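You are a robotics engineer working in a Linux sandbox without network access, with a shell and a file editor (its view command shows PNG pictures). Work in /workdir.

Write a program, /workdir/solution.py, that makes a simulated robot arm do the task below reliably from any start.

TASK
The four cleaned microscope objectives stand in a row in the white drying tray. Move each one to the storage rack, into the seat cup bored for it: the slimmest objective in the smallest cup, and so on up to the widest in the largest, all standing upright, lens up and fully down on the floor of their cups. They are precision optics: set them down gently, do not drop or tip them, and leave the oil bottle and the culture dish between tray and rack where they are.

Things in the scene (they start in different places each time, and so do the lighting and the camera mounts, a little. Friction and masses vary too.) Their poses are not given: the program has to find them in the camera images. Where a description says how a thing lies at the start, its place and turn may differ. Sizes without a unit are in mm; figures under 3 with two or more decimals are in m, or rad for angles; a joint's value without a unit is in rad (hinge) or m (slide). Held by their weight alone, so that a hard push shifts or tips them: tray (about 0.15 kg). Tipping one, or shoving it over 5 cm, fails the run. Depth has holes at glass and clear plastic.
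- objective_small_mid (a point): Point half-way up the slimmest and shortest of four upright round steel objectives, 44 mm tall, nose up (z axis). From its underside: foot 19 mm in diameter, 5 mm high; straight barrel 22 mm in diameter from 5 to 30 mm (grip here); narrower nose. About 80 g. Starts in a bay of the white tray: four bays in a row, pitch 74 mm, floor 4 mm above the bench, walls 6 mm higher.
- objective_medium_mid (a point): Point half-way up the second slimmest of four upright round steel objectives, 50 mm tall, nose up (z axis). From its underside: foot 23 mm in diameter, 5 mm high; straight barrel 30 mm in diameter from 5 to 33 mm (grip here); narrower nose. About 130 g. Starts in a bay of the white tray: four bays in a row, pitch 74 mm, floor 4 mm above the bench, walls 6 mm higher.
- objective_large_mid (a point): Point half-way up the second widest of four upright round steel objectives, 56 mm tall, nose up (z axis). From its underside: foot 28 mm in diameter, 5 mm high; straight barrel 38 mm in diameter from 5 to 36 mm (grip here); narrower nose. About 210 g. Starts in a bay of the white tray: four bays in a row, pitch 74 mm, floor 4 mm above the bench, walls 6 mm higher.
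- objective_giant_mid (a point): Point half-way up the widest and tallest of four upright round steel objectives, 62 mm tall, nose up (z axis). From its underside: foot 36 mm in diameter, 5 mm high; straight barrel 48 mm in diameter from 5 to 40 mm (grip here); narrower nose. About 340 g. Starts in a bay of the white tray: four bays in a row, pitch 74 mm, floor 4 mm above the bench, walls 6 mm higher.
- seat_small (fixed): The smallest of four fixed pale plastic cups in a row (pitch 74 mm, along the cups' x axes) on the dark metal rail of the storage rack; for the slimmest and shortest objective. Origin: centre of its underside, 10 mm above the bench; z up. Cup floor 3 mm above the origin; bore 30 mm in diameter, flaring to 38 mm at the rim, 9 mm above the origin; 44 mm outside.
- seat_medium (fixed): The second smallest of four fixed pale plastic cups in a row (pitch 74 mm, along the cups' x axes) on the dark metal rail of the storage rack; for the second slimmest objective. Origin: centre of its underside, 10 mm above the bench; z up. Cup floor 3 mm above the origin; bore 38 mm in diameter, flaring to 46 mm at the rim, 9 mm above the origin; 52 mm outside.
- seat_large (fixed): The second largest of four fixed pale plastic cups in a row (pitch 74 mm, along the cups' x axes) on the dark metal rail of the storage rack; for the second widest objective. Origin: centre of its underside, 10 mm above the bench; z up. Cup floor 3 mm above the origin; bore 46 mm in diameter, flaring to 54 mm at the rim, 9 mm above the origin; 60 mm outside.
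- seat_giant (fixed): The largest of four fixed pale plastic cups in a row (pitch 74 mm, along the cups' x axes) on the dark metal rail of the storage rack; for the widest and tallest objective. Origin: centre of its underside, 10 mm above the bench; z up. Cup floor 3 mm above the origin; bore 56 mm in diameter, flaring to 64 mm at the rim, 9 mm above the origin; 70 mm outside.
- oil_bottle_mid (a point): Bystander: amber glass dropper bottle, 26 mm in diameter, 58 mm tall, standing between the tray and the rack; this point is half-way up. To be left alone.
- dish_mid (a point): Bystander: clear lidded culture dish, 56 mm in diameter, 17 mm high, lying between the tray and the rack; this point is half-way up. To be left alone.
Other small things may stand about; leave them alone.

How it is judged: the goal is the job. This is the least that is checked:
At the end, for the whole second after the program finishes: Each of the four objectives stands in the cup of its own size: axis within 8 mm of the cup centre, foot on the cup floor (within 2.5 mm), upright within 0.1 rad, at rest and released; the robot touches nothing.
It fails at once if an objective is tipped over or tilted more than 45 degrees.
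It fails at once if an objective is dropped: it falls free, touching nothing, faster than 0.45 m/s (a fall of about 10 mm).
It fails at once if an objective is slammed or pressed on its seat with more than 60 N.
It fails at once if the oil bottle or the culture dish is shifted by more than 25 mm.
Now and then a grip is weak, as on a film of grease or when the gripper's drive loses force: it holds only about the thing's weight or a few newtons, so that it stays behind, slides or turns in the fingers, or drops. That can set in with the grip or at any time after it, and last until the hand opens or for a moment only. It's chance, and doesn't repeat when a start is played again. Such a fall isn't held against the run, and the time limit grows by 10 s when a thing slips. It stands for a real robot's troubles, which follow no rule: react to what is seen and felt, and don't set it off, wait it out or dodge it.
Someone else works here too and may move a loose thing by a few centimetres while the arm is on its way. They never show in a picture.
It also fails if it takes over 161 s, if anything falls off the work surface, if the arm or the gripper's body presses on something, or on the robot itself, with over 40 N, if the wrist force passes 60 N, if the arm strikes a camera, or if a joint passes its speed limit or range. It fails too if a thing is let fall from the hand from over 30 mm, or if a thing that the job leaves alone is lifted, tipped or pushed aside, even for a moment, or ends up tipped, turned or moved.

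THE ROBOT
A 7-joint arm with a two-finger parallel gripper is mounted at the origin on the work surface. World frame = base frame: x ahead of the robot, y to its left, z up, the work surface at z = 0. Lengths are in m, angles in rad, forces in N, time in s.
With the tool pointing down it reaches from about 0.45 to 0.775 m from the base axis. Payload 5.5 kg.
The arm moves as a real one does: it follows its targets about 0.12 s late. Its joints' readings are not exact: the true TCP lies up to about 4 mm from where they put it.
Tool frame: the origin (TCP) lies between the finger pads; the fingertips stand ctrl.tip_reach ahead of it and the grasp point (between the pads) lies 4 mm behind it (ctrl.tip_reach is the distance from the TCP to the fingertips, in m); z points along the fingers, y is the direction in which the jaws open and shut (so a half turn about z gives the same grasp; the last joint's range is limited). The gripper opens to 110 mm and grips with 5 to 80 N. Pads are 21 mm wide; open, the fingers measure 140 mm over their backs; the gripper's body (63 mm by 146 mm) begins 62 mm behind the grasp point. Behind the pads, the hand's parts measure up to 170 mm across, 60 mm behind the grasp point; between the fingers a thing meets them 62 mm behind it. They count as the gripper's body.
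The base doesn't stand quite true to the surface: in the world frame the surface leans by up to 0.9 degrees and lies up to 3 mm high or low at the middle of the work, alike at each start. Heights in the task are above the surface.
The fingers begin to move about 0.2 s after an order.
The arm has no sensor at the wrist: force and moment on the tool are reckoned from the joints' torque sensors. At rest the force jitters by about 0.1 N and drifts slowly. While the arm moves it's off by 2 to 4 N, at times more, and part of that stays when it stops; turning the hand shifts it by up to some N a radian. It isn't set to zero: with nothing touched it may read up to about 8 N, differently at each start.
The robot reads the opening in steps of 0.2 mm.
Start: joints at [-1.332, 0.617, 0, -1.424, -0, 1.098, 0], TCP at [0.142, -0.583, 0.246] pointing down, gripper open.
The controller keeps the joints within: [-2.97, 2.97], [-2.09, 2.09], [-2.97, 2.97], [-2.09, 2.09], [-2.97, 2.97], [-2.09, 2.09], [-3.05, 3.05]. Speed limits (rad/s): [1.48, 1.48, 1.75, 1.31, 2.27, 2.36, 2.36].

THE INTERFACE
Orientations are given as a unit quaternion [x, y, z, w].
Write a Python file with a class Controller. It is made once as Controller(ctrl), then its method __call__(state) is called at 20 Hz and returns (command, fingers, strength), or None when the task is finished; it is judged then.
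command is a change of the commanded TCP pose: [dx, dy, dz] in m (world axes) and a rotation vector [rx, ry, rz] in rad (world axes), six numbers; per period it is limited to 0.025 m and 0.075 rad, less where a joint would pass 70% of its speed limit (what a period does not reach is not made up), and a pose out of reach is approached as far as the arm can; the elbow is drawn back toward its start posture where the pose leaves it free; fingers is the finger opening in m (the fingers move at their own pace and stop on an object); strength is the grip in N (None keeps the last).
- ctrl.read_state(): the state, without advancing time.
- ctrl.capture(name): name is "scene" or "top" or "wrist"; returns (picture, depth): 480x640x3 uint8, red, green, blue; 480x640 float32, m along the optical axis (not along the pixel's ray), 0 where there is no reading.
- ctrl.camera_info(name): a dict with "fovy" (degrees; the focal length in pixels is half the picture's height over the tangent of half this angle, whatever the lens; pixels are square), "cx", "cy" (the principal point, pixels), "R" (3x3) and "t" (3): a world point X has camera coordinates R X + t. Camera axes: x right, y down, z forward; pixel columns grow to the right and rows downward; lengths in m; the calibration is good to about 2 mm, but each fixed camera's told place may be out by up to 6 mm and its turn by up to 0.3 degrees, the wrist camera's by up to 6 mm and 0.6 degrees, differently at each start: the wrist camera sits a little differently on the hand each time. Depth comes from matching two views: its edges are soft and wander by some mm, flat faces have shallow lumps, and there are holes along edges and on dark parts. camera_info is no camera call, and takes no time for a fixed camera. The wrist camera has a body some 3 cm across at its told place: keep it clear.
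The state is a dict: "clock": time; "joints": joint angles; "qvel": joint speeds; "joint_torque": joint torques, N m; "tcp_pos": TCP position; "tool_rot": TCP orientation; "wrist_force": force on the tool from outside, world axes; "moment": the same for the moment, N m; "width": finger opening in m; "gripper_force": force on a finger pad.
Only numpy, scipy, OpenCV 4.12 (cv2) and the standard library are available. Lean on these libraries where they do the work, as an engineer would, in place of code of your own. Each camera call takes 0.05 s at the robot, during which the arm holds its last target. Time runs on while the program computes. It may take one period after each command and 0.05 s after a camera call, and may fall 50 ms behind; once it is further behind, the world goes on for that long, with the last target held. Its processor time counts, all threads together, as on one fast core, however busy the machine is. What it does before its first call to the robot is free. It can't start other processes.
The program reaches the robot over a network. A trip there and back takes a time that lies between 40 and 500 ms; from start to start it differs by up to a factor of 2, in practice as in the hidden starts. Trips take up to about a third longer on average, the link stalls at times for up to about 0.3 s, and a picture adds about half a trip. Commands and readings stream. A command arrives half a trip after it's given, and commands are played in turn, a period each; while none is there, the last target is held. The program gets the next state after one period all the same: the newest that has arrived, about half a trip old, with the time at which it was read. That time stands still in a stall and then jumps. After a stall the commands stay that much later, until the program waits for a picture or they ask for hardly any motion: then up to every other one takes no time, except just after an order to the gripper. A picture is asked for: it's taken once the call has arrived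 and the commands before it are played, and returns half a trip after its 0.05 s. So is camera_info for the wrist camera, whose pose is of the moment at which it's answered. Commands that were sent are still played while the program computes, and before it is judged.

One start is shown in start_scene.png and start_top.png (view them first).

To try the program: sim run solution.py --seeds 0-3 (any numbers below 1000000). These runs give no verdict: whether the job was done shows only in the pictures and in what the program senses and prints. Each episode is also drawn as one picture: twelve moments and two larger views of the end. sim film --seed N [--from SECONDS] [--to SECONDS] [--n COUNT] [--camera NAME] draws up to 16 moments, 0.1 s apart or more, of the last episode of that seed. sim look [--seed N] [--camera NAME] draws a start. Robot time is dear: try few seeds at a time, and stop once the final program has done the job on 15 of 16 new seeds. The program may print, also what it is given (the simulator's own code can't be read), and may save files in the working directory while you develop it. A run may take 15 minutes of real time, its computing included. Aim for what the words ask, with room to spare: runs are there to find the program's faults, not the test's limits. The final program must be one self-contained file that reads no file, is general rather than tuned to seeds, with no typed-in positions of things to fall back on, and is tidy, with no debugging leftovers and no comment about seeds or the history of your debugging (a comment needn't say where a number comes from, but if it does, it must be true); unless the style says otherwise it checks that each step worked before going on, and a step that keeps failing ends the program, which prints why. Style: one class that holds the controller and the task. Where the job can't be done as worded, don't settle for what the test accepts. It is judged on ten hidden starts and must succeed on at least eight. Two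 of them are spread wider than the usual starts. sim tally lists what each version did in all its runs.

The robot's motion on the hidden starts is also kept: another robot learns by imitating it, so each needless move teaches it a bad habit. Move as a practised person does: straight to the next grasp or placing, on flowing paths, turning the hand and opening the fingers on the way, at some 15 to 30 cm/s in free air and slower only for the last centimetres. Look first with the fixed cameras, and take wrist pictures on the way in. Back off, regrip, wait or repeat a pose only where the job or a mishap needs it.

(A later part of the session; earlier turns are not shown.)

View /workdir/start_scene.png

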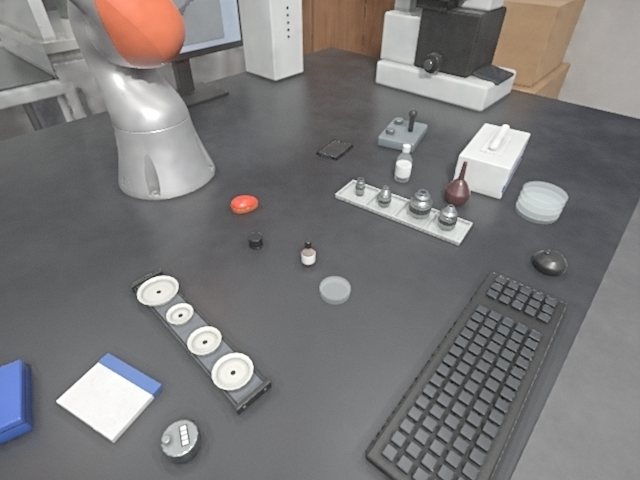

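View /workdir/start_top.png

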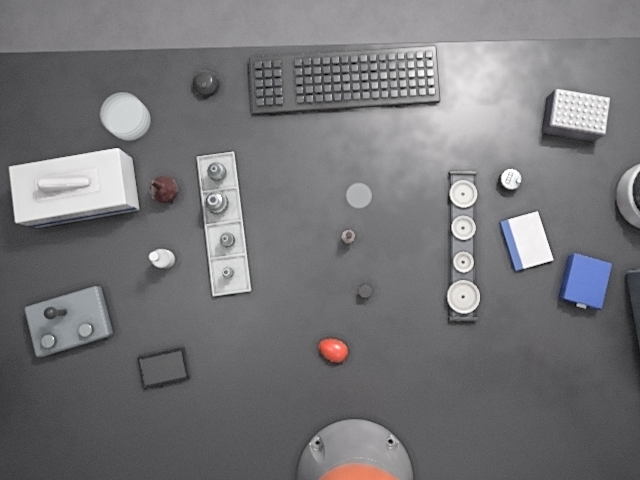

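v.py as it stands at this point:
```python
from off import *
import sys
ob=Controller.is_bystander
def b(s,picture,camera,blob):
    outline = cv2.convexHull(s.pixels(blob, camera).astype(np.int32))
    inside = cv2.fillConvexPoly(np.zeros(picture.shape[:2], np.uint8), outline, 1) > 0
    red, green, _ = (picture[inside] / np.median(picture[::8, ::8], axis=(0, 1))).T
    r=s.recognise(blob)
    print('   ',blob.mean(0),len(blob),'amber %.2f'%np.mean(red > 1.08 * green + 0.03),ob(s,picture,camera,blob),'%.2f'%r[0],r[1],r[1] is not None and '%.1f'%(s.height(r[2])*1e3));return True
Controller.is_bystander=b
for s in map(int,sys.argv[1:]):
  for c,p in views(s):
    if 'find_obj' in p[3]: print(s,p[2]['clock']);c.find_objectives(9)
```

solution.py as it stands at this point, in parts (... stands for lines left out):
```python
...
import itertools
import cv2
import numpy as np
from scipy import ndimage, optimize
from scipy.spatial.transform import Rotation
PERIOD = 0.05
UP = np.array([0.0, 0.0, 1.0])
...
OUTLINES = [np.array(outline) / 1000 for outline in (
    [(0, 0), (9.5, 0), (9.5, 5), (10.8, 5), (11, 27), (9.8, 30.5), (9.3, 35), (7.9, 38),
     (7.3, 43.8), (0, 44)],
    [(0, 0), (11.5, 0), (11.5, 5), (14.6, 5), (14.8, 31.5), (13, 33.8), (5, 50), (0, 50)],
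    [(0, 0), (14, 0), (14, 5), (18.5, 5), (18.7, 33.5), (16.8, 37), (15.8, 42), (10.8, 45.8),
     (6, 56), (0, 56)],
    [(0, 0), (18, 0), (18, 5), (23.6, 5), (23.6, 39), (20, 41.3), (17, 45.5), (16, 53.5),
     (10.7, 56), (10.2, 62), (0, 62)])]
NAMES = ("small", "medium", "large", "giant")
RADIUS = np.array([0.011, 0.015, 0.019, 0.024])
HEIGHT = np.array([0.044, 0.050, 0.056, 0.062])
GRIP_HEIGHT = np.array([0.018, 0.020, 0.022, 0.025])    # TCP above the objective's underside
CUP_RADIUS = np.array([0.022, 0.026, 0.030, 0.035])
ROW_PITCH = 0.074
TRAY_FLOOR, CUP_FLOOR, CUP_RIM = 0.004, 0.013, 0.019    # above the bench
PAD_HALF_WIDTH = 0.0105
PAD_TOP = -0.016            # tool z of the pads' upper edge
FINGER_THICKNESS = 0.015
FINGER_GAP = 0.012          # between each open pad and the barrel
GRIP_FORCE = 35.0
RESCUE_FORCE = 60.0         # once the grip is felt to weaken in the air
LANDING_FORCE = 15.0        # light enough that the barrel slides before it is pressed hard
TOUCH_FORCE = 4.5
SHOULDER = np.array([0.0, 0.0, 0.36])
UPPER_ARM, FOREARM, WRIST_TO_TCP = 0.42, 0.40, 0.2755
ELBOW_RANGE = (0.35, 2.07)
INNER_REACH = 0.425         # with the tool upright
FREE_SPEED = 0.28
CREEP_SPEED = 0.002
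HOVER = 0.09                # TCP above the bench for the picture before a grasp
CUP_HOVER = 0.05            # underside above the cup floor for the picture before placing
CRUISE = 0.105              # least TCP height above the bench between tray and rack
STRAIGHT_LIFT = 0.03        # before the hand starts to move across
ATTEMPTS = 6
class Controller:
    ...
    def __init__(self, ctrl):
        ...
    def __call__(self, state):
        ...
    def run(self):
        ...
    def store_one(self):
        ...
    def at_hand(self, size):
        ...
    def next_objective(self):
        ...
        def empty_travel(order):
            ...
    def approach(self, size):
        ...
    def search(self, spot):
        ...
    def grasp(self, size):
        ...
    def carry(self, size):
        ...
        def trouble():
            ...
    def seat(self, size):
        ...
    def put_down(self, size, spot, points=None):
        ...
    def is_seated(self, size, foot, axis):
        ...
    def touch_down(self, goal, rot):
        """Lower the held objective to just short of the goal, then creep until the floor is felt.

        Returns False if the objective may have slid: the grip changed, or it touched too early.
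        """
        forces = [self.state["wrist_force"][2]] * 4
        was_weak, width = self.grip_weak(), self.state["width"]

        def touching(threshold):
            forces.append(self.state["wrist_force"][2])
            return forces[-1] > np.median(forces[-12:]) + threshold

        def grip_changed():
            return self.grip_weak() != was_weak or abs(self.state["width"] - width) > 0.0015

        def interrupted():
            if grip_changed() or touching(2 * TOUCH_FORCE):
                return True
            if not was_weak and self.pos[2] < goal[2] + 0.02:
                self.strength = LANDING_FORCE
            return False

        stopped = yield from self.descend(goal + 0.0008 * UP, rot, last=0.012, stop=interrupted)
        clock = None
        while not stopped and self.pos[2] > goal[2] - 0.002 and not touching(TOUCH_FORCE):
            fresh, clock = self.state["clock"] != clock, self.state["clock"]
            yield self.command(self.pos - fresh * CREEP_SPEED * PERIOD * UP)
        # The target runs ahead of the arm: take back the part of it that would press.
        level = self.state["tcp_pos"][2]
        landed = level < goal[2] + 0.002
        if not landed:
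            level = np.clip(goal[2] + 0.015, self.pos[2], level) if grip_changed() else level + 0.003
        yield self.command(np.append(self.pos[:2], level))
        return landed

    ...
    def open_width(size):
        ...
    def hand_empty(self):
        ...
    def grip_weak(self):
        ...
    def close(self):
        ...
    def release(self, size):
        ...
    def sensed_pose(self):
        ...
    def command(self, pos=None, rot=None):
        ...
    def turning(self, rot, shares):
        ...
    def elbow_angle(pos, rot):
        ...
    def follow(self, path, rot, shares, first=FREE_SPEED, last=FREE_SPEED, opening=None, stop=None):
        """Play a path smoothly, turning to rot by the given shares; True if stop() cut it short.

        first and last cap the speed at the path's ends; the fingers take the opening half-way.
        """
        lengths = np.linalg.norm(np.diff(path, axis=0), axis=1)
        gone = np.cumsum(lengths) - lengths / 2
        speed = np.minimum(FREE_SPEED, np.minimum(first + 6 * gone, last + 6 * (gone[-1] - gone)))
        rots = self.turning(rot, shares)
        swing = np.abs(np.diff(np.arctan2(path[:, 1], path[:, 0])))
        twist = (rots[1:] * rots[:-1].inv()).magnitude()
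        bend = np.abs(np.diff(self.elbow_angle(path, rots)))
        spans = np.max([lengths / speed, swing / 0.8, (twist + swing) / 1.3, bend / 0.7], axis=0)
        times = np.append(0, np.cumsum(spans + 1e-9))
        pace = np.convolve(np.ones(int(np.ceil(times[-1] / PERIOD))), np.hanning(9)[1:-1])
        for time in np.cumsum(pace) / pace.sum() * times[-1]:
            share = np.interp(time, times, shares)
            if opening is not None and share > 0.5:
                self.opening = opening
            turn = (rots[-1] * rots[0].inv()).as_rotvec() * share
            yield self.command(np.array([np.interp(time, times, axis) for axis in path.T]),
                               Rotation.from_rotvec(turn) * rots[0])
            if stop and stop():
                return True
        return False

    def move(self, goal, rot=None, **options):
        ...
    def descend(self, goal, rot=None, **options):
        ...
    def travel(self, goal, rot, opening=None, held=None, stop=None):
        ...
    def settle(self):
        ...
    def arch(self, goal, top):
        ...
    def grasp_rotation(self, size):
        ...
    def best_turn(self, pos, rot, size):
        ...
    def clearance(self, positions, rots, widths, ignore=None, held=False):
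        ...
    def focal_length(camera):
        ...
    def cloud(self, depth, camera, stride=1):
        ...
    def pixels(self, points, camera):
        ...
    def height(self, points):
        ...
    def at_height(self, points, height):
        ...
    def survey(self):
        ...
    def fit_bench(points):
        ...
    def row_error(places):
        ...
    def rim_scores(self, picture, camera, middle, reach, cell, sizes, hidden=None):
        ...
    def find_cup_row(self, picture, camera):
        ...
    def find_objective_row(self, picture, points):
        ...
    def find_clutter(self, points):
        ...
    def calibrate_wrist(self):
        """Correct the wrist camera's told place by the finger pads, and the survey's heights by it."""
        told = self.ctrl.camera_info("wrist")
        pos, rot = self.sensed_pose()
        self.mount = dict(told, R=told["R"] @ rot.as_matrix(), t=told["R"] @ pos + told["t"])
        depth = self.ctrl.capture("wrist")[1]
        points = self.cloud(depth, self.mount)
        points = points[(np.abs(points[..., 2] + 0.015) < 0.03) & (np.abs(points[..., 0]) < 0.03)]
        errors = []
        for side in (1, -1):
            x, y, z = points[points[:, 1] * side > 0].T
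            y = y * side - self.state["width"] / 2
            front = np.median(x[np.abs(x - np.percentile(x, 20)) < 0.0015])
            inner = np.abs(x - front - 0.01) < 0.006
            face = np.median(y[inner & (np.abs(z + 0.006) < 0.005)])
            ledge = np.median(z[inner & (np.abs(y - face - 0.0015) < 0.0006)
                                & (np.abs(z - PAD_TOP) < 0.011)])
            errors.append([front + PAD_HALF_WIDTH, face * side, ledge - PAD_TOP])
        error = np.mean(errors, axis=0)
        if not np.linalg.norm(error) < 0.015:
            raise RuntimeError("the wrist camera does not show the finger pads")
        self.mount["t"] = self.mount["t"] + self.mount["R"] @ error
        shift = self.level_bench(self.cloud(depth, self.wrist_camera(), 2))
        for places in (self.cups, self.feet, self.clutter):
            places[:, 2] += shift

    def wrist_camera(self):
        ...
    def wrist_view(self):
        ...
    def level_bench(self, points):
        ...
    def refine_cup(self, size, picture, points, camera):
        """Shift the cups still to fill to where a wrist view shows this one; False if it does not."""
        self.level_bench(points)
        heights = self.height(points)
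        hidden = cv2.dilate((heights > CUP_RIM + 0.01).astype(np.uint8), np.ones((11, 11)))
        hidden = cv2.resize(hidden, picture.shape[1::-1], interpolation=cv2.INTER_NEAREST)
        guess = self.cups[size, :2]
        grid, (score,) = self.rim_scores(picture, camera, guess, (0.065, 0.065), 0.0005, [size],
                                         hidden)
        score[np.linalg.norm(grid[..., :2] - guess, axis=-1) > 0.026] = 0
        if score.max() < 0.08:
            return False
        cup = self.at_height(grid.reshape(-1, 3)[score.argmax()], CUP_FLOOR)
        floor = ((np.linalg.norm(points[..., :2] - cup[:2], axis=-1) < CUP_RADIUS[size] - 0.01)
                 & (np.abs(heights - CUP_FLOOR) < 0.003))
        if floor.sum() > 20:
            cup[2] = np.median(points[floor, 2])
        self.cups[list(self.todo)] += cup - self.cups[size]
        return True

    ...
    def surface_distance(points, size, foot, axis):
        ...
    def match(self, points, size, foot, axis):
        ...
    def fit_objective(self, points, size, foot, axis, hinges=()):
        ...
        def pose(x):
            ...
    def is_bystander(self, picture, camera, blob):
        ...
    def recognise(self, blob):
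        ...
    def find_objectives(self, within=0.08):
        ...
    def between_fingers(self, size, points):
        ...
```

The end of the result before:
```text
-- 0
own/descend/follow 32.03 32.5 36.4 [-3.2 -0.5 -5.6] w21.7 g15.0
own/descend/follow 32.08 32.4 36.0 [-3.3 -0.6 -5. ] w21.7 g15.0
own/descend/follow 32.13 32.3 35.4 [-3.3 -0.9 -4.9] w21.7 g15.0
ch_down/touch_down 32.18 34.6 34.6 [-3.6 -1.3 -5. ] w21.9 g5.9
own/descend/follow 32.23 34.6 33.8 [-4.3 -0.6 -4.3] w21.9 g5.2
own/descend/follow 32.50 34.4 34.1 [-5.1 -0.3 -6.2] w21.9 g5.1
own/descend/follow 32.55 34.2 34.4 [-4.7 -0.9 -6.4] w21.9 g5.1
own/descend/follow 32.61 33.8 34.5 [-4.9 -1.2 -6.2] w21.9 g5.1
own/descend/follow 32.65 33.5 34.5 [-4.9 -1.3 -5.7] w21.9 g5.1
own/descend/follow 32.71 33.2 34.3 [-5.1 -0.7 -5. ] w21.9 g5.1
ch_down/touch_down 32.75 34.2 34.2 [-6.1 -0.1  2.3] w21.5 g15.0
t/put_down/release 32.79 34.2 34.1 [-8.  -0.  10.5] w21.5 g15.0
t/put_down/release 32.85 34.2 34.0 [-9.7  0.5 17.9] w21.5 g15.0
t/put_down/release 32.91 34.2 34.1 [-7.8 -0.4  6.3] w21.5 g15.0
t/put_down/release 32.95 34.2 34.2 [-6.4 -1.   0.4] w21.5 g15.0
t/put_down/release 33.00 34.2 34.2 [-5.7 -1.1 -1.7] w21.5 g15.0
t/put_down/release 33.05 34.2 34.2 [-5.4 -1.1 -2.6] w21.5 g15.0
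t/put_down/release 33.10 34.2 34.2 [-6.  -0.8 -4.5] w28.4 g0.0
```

```bash
cd /workdir; python3 - <<'E'
s=open('solution.py').read()
def rep(a,b):
    global s
    assert s.count(a)==1,a
    s=s.replace(a,b)
rep('''"""Correct the wrist camera's told place by the finger pads, and the survey's heights by it."""''','''"""Correct the wrist camera's told place by the finger pads, then the survey's heights."""''')
rep('''"""Shift the cups still to fill to where a wrist view shows this one; False if it does not."""''','''"""Correct the empty cups' places by a wrist view of this one; False if it is not seen."""''')
rep("""        if not landed:
            level = np.clip(goal[2] + 0.015, self.pos[2], level) if grip_changed() else level + 0.003
""","""        if not landed and grip_changed():
            level = np.clip(goal[2] + 0.015, self.pos[2], level)
        elif not landed:
            level += 0.003
""")
rep("""        for time in np.cumsum(pace)""","""        turn = (rots[-1] * rots[0].inv()).as_rotvec()
        for time in np.cumsum(pace)""")
rep("""            turn = (rots[-1] * rots[0].inv()).as_rotvec() * share
""","")
rep("Rotation.from_rotvec(turn) * rots[0])","Rotation.from_rotvec(share * turn) * rots[0])")
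open('solution.py','w').write(s)
E
awk 'length>100' solution.py; sed -n 1,265p solution.py; sim run solution.py --seeds 100-115 | sed 's/peaks (.*limit)//' | grep -v printed:
```

```text
"""Move four microscope objectives from the drying tray to their cups in the storage rack.

The top camera gives the layout. One wrist picture on the way in to each grasp and each cup gives
the exact place, and the last millimetre into a cup is felt. Objectives and cups are numbered by
size, 0 for the smallest. Lengths are in m unless marked otherwise.
"""
import itertools

import cv2
import numpy as np
from scipy import ndimage, optimize
from scipy.spatial.transform import Rotation

PERIOD = 0.05
UP = np.array([0.0, 0.0, 1.0])

# Outlines of the objectives from foot to lens, as the depth camera sees them: (radius, height), mm.
OUTLINES = [np.array(outline) / 1000 for outline in (
    [(0, 0), (9.5, 0), (9.5, 5), (10.8, 5), (11, 27), (9.8, 30.5), (9.3, 35), (7.9, 38),
     (7.3, 43.8), (0, 44)],
    [(0, 0), (11.5, 0), (11.5, 5), (14.6, 5), (14.8, 31.5), (13, 33.8), (5, 50), (0, 50)],
    [(0, 0), (14, 0), (14, 5), (18.5, 5), (18.7, 33.5), (16.8, 37), (15.8, 42), (10.8, 45.8),
     (6, 56), (0, 56)],
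    [(0, 0), (18, 0), (18, 5), (23.6, 5), (23.6, 39), (20, 41.3), (17, 45.5), (16, 53.5),
     (10.7, 56), (10.2, 62), (0, 62)])]
NAMES = ("small", "medium", "large", "giant")
RADIUS = np.array([0.011, 0.015, 0.019, 0.024])
HEIGHT = np.array([0.044, 0.050, 0.056, 0.062])
GRIP_HEIGHT = np.array([0.018, 0.020, 0.022, 0.025])    # TCP above the objective's underside
CUP_RADIUS = np.array([0.022, 0.026, 0.030, 0.035])
ROW_PITCH = 0.074
TRAY_FLOOR, CUP_FLOOR, CUP_RIM = 0.004, 0.013, 0.019    # above the bench

PAD_HALF_WIDTH = 0.0105
PAD_TOP = -0.016            # tool z of the pads' upper edge
FINGER_THICKNESS = 0.015
FINGER_GAP = 0.012          # between each open pad and the barrel
GRIP_FORCE = 35.0
RESCUE_FORCE = 60.0         # once the grip is felt to weaken in the air
LANDING_FORCE = 15.0        # light enough that the barrel slides before it is pressed hard
TOUCH_FORCE = 4.5

SHOULDER = np.array([0.0, 0.0, 0.36])
UPPER_ARM, FOREARM, WRIST_TO_TCP = 0.42, 0.40, 0.2755
ELBOW_RANGE = (0.35, 2.07)
INNER_REACH = 0.425         # with the tool upright

FREE_SPEED = 0.28
CREEP_SPEED = 0.002
HOVER = 0.09                # TCP above the bench for the picture before a grasp
CUP_HOVER = 0.05            # underside above the cup floor for the picture before placing
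CRUISE = 0.105              # least TCP height above the bench between tray and rack
STRAIGHT_LIFT = 0.03        # before the hand starts to move across
ATTEMPTS = 6


class Controller:
    """Runs the task as a generator that yields one command per period."""

    def __init__(self, ctrl):
        cv2.setNumThreads(1)
        self.ctrl = ctrl
        self.state = None
        self.pos = self.rot = self.opening = None       # as commanded
        self.strength = GRIP_FORCE
        self.mount = None       # wrist camera in the tool frame
        self.bench = None       # plane z = a x + b y + c
        self.clutter = None     # points on the things to keep clear of
        self.cups = None        # middle of each cup's floor
        self.feet = None        # middle of each objective's underside, as last known
        self.todo = set(range(4))
        self.steps = self.run()

    def __call__(self, state):
        self.state = state
        return next(self.steps, None)

    # ---------------------------------------------------------------- task

    def run(self):
        self.pos, self.rot = self.sensed_pose()
        self.opening = self.state["width"]
        try:
            self.survey()
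            self.calibrate_wrist()
            while self.todo:
                self.todo.remove((yield from self.store_one()))
            print("All four objectives stand in their cups.")
        except RuntimeError as reason:
            print(f"Stopped: {reason}.")
        if self.bench is not None and self.height(self.pos) < CRUISE:
            yield from self.move(self.at_height(self.pos, CRUISE), first=0.08)

    def store_one(self):
        """Get one more objective into its cup; return its size."""
        size = self.next_objective()
        for _ in range(ATTEMPTS):
            if not self.at_hand(size):
                size = yield from self.approach(size)
                if self.is_seated(size, self.feet[size], UP):
                    return size
            problem = ((yield from self.grasp(size)) or (yield from self.carry(size))
                       or (yield from self.seat(size)))
            if not problem:
                return size
            print(f"The {NAMES[size]} objective {problem}.")
        raise RuntimeError(f"the {NAMES[size]} objective is not seated after {ATTEMPTS} attempts")

    def at_hand(self, size):
        """Whether the objective is still seen standing between the open fingers."""
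        if self.opening == 0 or np.linalg.norm(self.pos - self.feet[size]) > 0.04:
            return False
        pose = self.between_fingers(size, self.wrist_view()[1])
        if pose is not None:
            self.feet[size] = pose[0] + GRIP_HEIGHT[size] * (pose[1] - UP)
        return pose is not None

    def next_objective(self):
        """The first of the order with the least empty-handed travel."""
        def empty_travel(order):
            starts = np.vstack([self.pos, self.cups[list(order[:-1])]])
            return np.linalg.norm(starts - self.feet[list(order)], axis=1).sum()
        return min(itertools.permutations(self.todo), key=empty_travel)[0]

    def approach(self, size):
        """Hover over an objective that the wrist camera has just seen there; return its size."""
        self.opening = self.opening or self.open_width(size)
        for _ in range(ATTEMPTS):
            rot = self.grasp_rotation(size)
            spot = self.feet[size].copy()
            yield from self.travel(self.at_height(spot, HOVER + max(self.height(spot), 0)), rot,
                                   opening=self.open_width(size))
            seen = self.find_objectives()
            if not seen:
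                seen = yield from self.search(spot)
            size = min(seen, key=lambda k: np.linalg.norm(self.feet[k] - spot))
            grip = self.feet[size] + GRIP_HEIGHT[size] * UP
            room = self.clearance(grip[None], Rotation.concatenate([self.rot]),
                                  self.open_width(size), ignore=size)[0]
            well_turned = (self.grasp_rotation(size) * self.rot.inv()).magnitude() < 0.2
            if np.linalg.norm((grip - self.pos)[:2]) < 0.02 and (room > 0.006 or well_turned):
                return size
        raise RuntimeError(f"the {NAMES[size]} objective could not be located for a grasp")

    def search(self, spot):
        """Take a wider look around the place where an objective was expected."""
        view = self.at_height(spot + self.rot.apply([0.03, 0, 0]), 0.2)
        view[:2] *= max(1, INNER_REACH / np.linalg.norm(view[:2]))
        yield from self.travel(view, self.rot)
        seen = self.find_objectives(within=0.3)
        if not seen:
            raise RuntimeError("an objective is not found standing upright near where it was")
        return seen

    def grasp(self, size):
        """Come down around the barrel and grip it. Returns what went wrong, if anything."""
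        self.opening = self.open_width(size)
        above, goal = self.pos, self.feet[size] + GRIP_HEIGHT[size] * UP
        limit = self.state["wrist_force"][2] + 12
        if np.linalg.norm(goal - above) > 0.003 and (yield from self.descend(
                goal, last=0.06, stop=lambda: self.state["wrist_force"][2] > limit)):
            yield self.command(self.state["tcp_pos"] + 0.002 * UP)
            yield from self.move(np.append(self.pos[:2], above[2]))
            return "was not reached: the fingers met something"
        yield from self.close()
        if abs(self.state["width"] - 2 * RADIUS[size]) > 0.002 or self.grip_weak():
            yield from self.release(size)
            return "was not gripped firmly"
        return None

    def carry(self, size):
        """Take the held objective to above its cup. Returns what went wrong, if anything."""
        start, origin = self.pos, self.feet[size].copy()
        seated = self.cups[size] + GRIP_HEIGHT[size] * UP

        def trouble():
            if self.state["width"] > 2 * RADIUS[size] - 0.003:
                self.feet[size] = self.at_height(self.state["tcp_pos"], TRAY_FLOOR)
            if self.grip_weak():
                if np.linalg.norm(self.pos - start) < STRAIGHT_LIFT:
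                    return True
                self.strength = RESCUE_FORCE
            return self.hand_empty()

        rot = self.best_turn(seated, self.rot, size)
        if not (yield from self.travel(seated + CUP_HOVER * UP, rot, held=size, stop=trouble)):
            return None
        if self.hand_empty() or not (yield from self.put_down(size, origin)):
            return "slipped out of the fingers"
        return "was put back because the grip weakened"

    def seat(self, size):
        """Set the held objective down in its cup. Returns what went wrong, if anything."""
        for _ in range(ATTEMPTS):
            picture, points, camera = self.wrist_view()
            if self.refine_cup(size, picture, points, camera):
                break
        else:
            raise RuntimeError(f"the {NAMES[size]} cup is not seen under the hand")
        self.feet[size] = self.cups[size]
        if not (yield from self.put_down(size, self.cups[size], points)):
            return "slipped out of the fingers over its cup"
        standing = self.between_fingers(size, self.wrist_view()[1])
        if standing is None or not self.is_seated(size, *standing):
            return "does not stand fully down in its cup"
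        return None

    def put_down(self, size, spot, points=None):
        """Stand the objective on the spot, however it sits in the hand; False if it is lost."""
        for _ in range(ATTEMPTS):
            if points is None:
                yield from self.settle()
                points = self.wrist_view()[1]
            if self.hand_empty():
                return False
            held, points = self.between_fingers(size, points), None
            if held is None:
                continue
            foot, axis = held
            righting = Rotation.identity()
            if axis[2] < np.cos(0.07):
                righting = Rotation.align_vectors(UP, axis)[0]
            goal = spot + righting.apply(self.state["tcp_pos"] - foot)
            if (yield from self.touch_down(goal, righting * self.rot)):
                yield from self.release(size)
                return True
        raise RuntimeError(f"the {NAMES[size]} objective could not be set down safely")

    def is_seated(self, size, foot, axis):
        offset = foot - self.cups[size]
        return np.hypot(*offset[:2]) < 0.005 and abs(offset[2]) < 0.002 and axis[2] > np.cos(0.1)

    def touch_down(self, goal, rot):
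        """Lower the held objective to just short of the goal, then creep until the floor is felt.

        Returns False if the objective may have slid: the grip changed, or it touched too early.
        """
        forces = [self.state["wrist_force"][2]] * 4
        was_weak, width = self.grip_weak(), self.state["width"]

        def touching(threshold):
            forces.append(self.state["wrist_force"][2])
            return forces[-1] > np.median(forces[-12:]) + threshold

        def grip_changed():
            return self.grip_weak() != was_weak or abs(self.state["width"] - width) > 0.0015

        def interrupted():
            if grip_changed() or touching(2 * TOUCH_FORCE):
                return True
            if not was_weak and self.pos[2] < goal[2] + 0.02:
                self.strength = LANDING_FORCE
            return False

        stopped = yield from self.descend(goal + 0.0008 * UP, rot, last=0.012, stop=interrupted)
        clock = None
        while not stopped and self.pos[2] > goal[2] - 0.002 and not touching(TOUCH_FORCE):
            fresh, clock = self.state["clock"] != clock, self.state["clock"]
            yield self.command(self.pos - fresh * CREEP_SPEED * PERIOD * UP)
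        # The target runs ahead of the arm: take back the part of it that would press.
        level = self.state["tcp_pos"][2]
        landed = level < goal[2] + 0.002
        if not landed and grip_changed():
            level = np.clip(goal[2] + 0.015, self.pos[2], level)
        elif not landed:
seed 100: ran (34.97 s, 0.17 s of it while the program computed)
  : {'wrist_N': 11.01, 'joint_speed': 0.53}
    All four objectives stand in their cups.
seed 101: ran (37.59 s, 0.16 s of it while the program computed)
  : {'wrist_N': 11.54, 'joint_speed': 0.48}
    All four objectives stand in their cups.
seed 102: ran (39.36 s, 0.16 s of it while the program computed)
  : {'wrist_N': 14.29, 'joint_speed': 0.52}
    All four objectives stand in their cups.
seed 103: ran (31.39 s, 0.16 s of it while the program computed)
  : {'wrist_N': 13.69, 'joint_speed': 0.53}
    All four objectives stand in their cups.
seed 104: ran (35.13 s, 0.15 s of it while the program computed)
  : {'wrist_N': 11.33, 'joint_speed': 0.53}
    All four objectives stand in their cups.
seed 105: ran (35.53 s, 0.17 s of it while the program computed)
  : {'wrist_N': 13.47, 'joint_speed': 0.53}
    All four objectives stand in their cups.
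seed 106: ran (33.97 s, 0.15 s of it while the program computed)
  : {'wrist_N': 9.15, 'joint_speed': 0.53}
    All four objectives stand in their cups.
seed 107: ran (39.49 s, 0.14 s of it while the program computed)
  : {'wrist_N': 8.82, 'joint_speed': 0.51}
    The large objective was put back because the grip weakened.
    All four objectives stand in their cups.
seed 108: ran (37.54 s, 0.16 s of it while the program computed)
  : {'wrist_N': 12.78, 'joint_speed': 0.52}
    All four objectives stand in their cups.
seed 109: ran (35.65 s, 0.14 s of it while the program computed)
  : {'wrist_N': 15.67, 'joint_speed': 0.46}
    All four objectives stand in their cups.
seed 110: ran (36.16 s, 0.15 s of it while the program computed)
  : {'wrist_N': 11.11, 'joint_speed': 0.53}
    All four objectives stand in their cups.
seed 111: ran (37.61 s, 0.17 s of it while the program computed)
  : {'wrist_N': 10.95, 'joint_speed': 0.53}
    All four objectives stand in their cups.
seed 112: ran (36.23 s, 0.13 s of it while the program computed)
  : {'wrist_N': 11.86, 'joint_speed': 0.53}
    All four objectives stand in their cups.
seed 113: ran (38.51 s, 0.14 s of it while the program computed)
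  : {'wrist_N': 12.32, 'joint_speed': 0.53}
    The giant objective was put back because the grip weakened.
    All four objectives stand in their cups.
seed 114: ran (33.14 s, 0.17 s of it while the program computed)
  : {'wrist_N': 14.73, 'joint_speed': 0.53}
    All four objectives stand in their cups.
seed 115: ran (45.77 s, 0.16 s of it while the program computed)
  : {'wrist_N': 11.42, 'joint_speed': 0.44}
    The small objective was put back because the grip weakened.
    The giant objective was put back because the grip weakened.
    All four objectives stand in their cups.
seed 100 drawn, picture: /workdir/pics/film_59_100.png
seed 101 drawn, picture: /workdir/pics/film_59_101.png
seed 102 drawn, picture: /workdir/pics/film_59_102.png
seed 103 drawn, picture: /workdir/pics/film_59_103.png
seed 104 drawn, picture: /workdir/pics/film_59_104.png
seed 105 drawn, picture: /workdir/pics/film_59_105.png
seed 106 drawn, picture: /workdir/pics/film_59_106.png
seed 107 drawn, picture: /workdir/pics/film_59_107.png
seed 108 drawn, picture: /workdir/pics/film_59_108.png
seed 109 drawn, picture: /workdir/pics/film_59_109.png
seed 110 drawn, picture: /workdir/pics/film_59_110.png
seed 111 drawn, picture: /workdir/pics/film_59_111.png
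seed 112 drawn, picture: /workdir/pics/film_59_112.png
seed 113 drawn, picture: /workdir/pics/film_59_113.png
seed 114 drawn, picture: /workdir/pics/film_59_114.png
seed 115 drawn, picture: /workdir/pics/film_59_115.png
16 run
```

```bash
cd /workdir; cat > v.py <<'E'
import cv2,numpy as np
for h in range(2):
    rows=[]
    for s in range(100+8*h,108+8*h):
        f=cv2.imread(f'pics/film_59_{s}.png');a=f[:225,:300];b=f[450:675,900:]
        mix=np.dstack([b.mean(2),b.mean(2),a.mean(2)]).astype(np.uint8)
        z=lambda x:cv2.resize(x[45:215,40:270],None,fx=2.15,fy=2.15,interpolation=cv2.INTER_CUBIC)
        r=np.hstack([z(b),z(mix)]);cv2.putText(r,str(s),(5,25),0,.9,(0,255,255),2);rows.append(r)
    cv2.imwrite(f'pics/m{h}.png',np.vstack([np.hstack(rows[i:i+2]) for i in range(0,8,2)]))
E
python3 v.py; sim tally
```

View /workdir/pics/m0.png

View /workdir/pics/m1.png

```text
version 1, probe.py: 1 runs, on seeds 0; peak wrist force 0 N, highest fall 0 mm, largest shift of a thing to be left alone 0 mm
version 2, probe.py: 15 runs, on seeds 1-15; peak wrist force 0 N, highest fall 0 mm, largest shift of a thing to be left alone 0 mm
version 3, probe2.py: 1 runs, on seeds 0; peak wrist force 54 N, highest fall 0 mm, largest shift of a thing to be left alone 10 mm
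version 4, dev.py: 3 runs, on seeds 0-2; peak wrist force 29 N, highest fall 0 mm, largest shift of a thing to be left alone 0 mm
version 5, dev.py: 8 runs, on seeds 3-10; peak wrist force 58 N, highest fall 0 mm, largest shift of a thing to be left alone 0 mm
version 6, dev.py: 12 runs, on seeds 11-22; peak wrist force 18 N, highest fall 0 mm, largest shift of a thing to be left alone 0 mm
version 7, dev.py: 1 runs, on seeds 0; peak wrist force 20 N, highest fall 0 mm, largest shift of a thing to be left alone 0 mm
version 8, dev.py: 2 runs, on seeds 4-5; peak wrist force 10 N, highest fall 72 mm, largest shift of a thing to be left alone 27 mm
version 9, solution.py as it stands: 16 runs, on seeds 100-115; peak wrist force 16 N, highest fall 0 mm, largest shift of a thing to be left alone 0 mm
```

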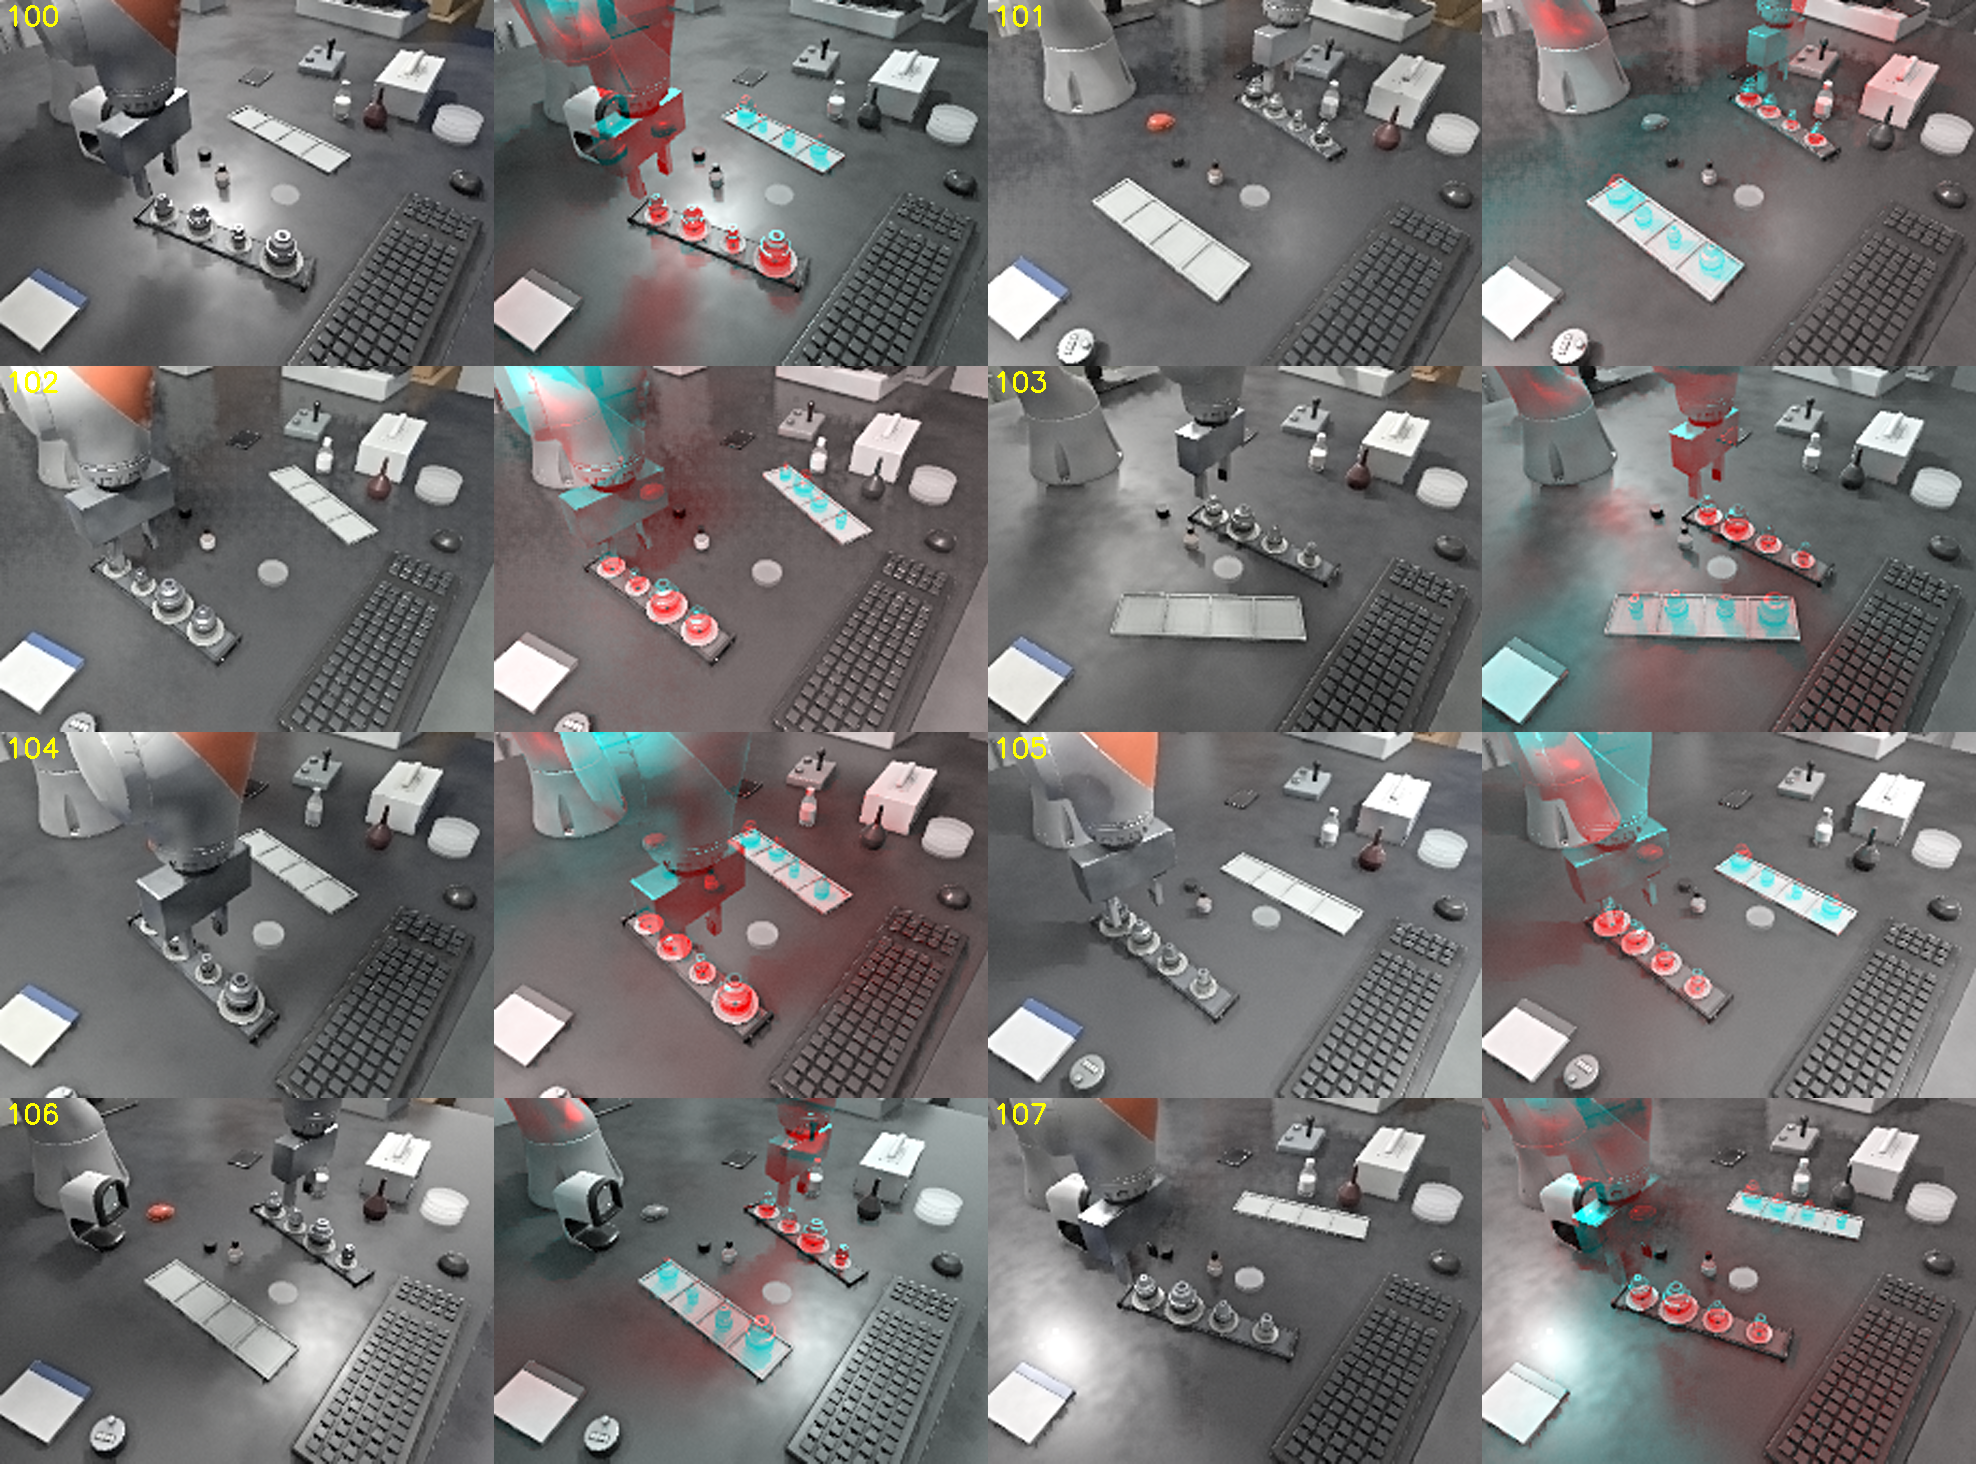

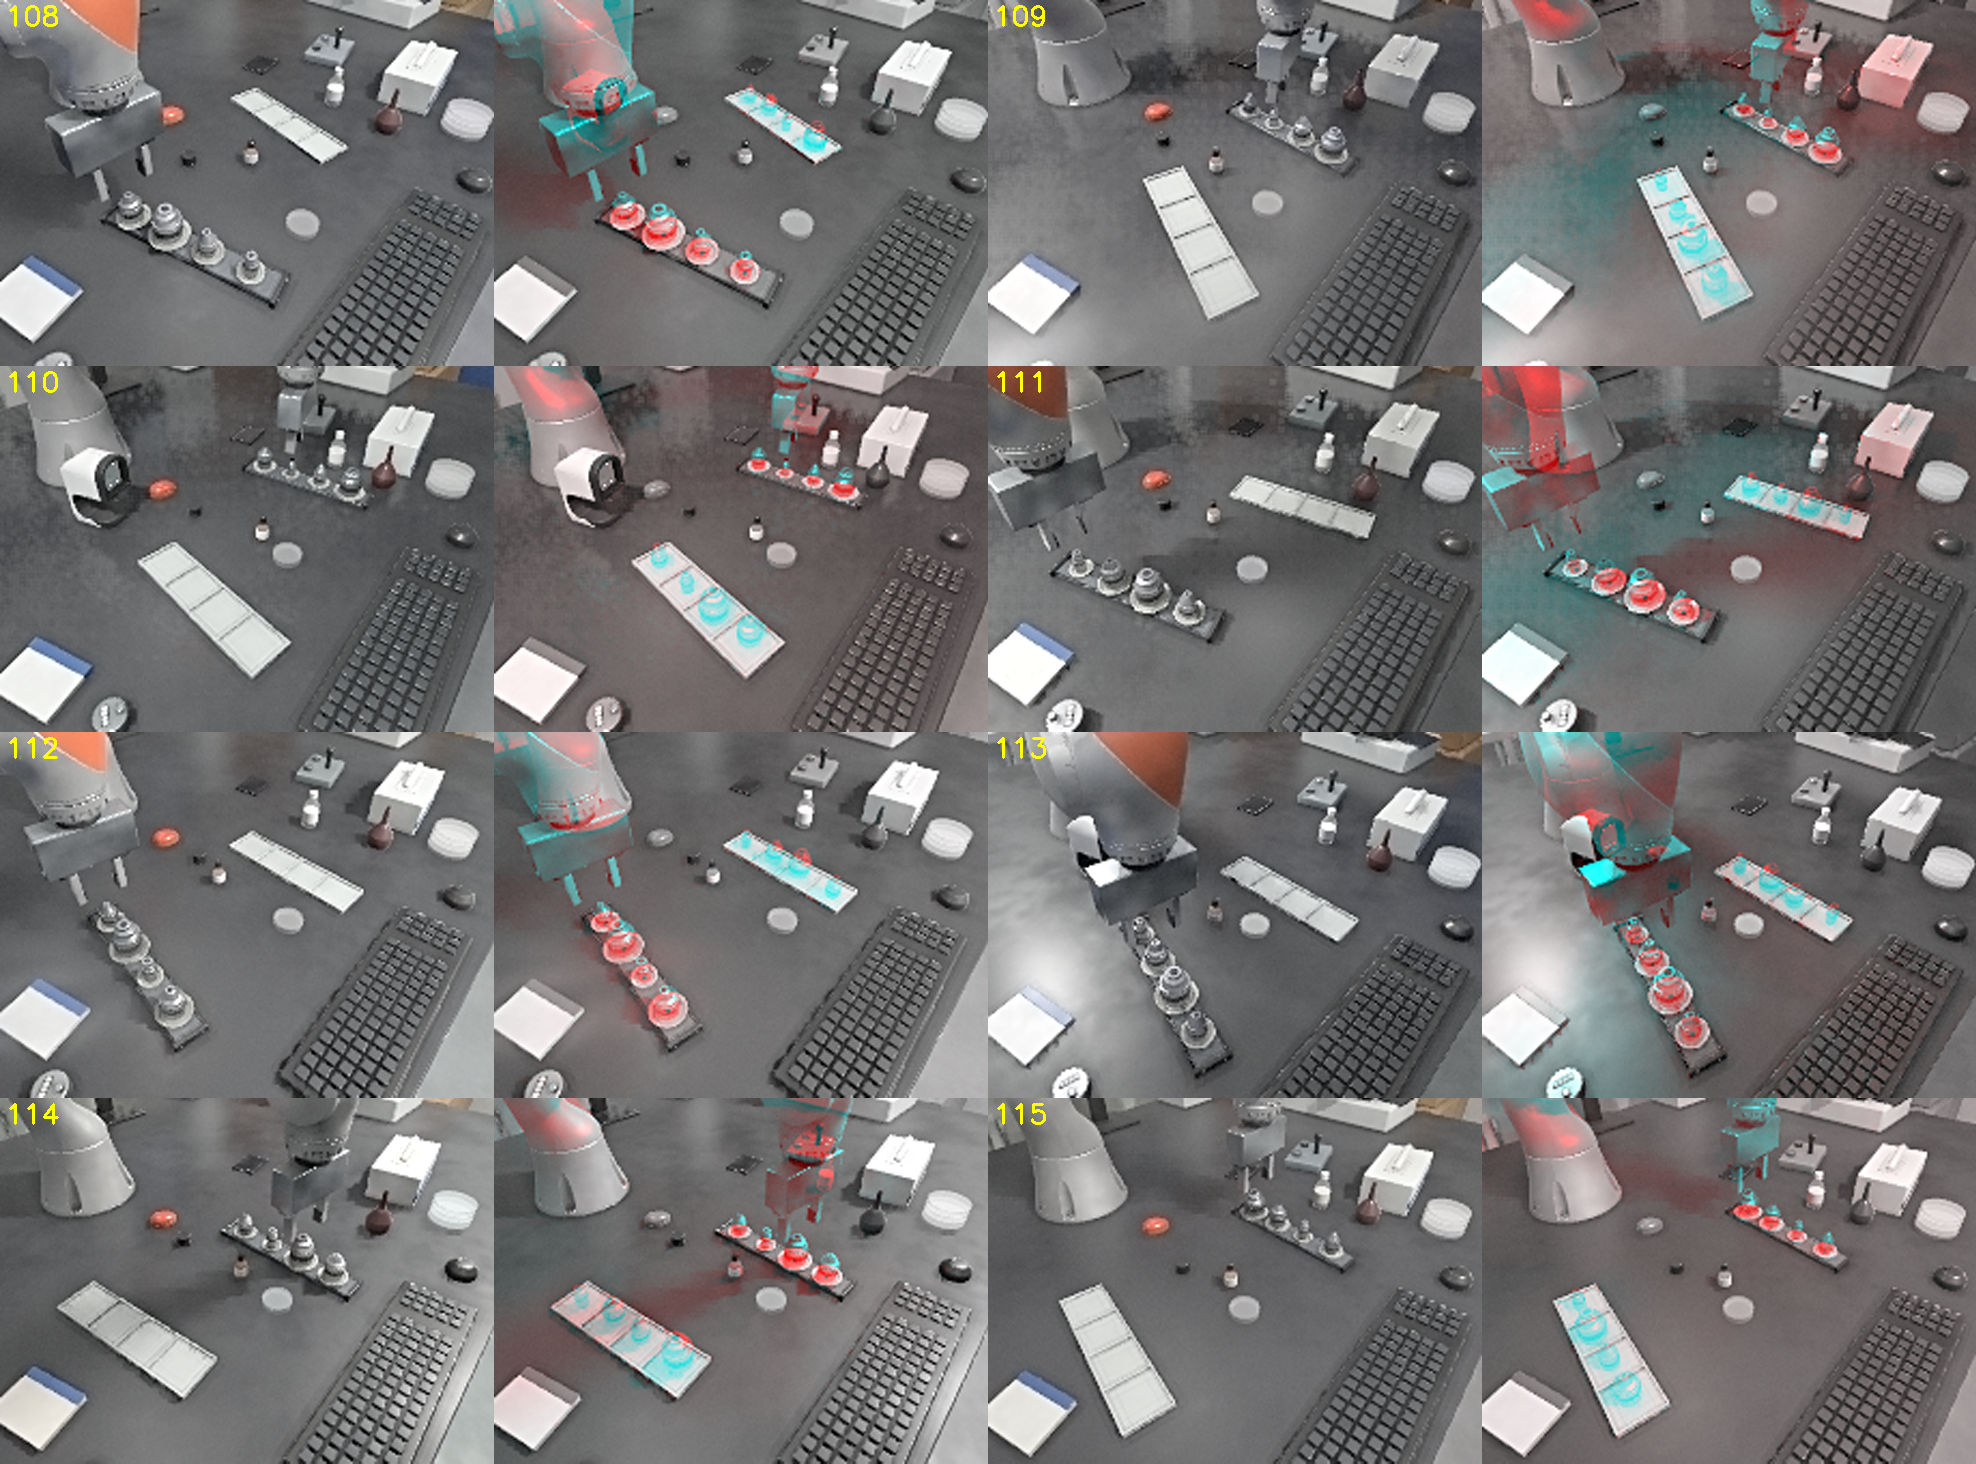

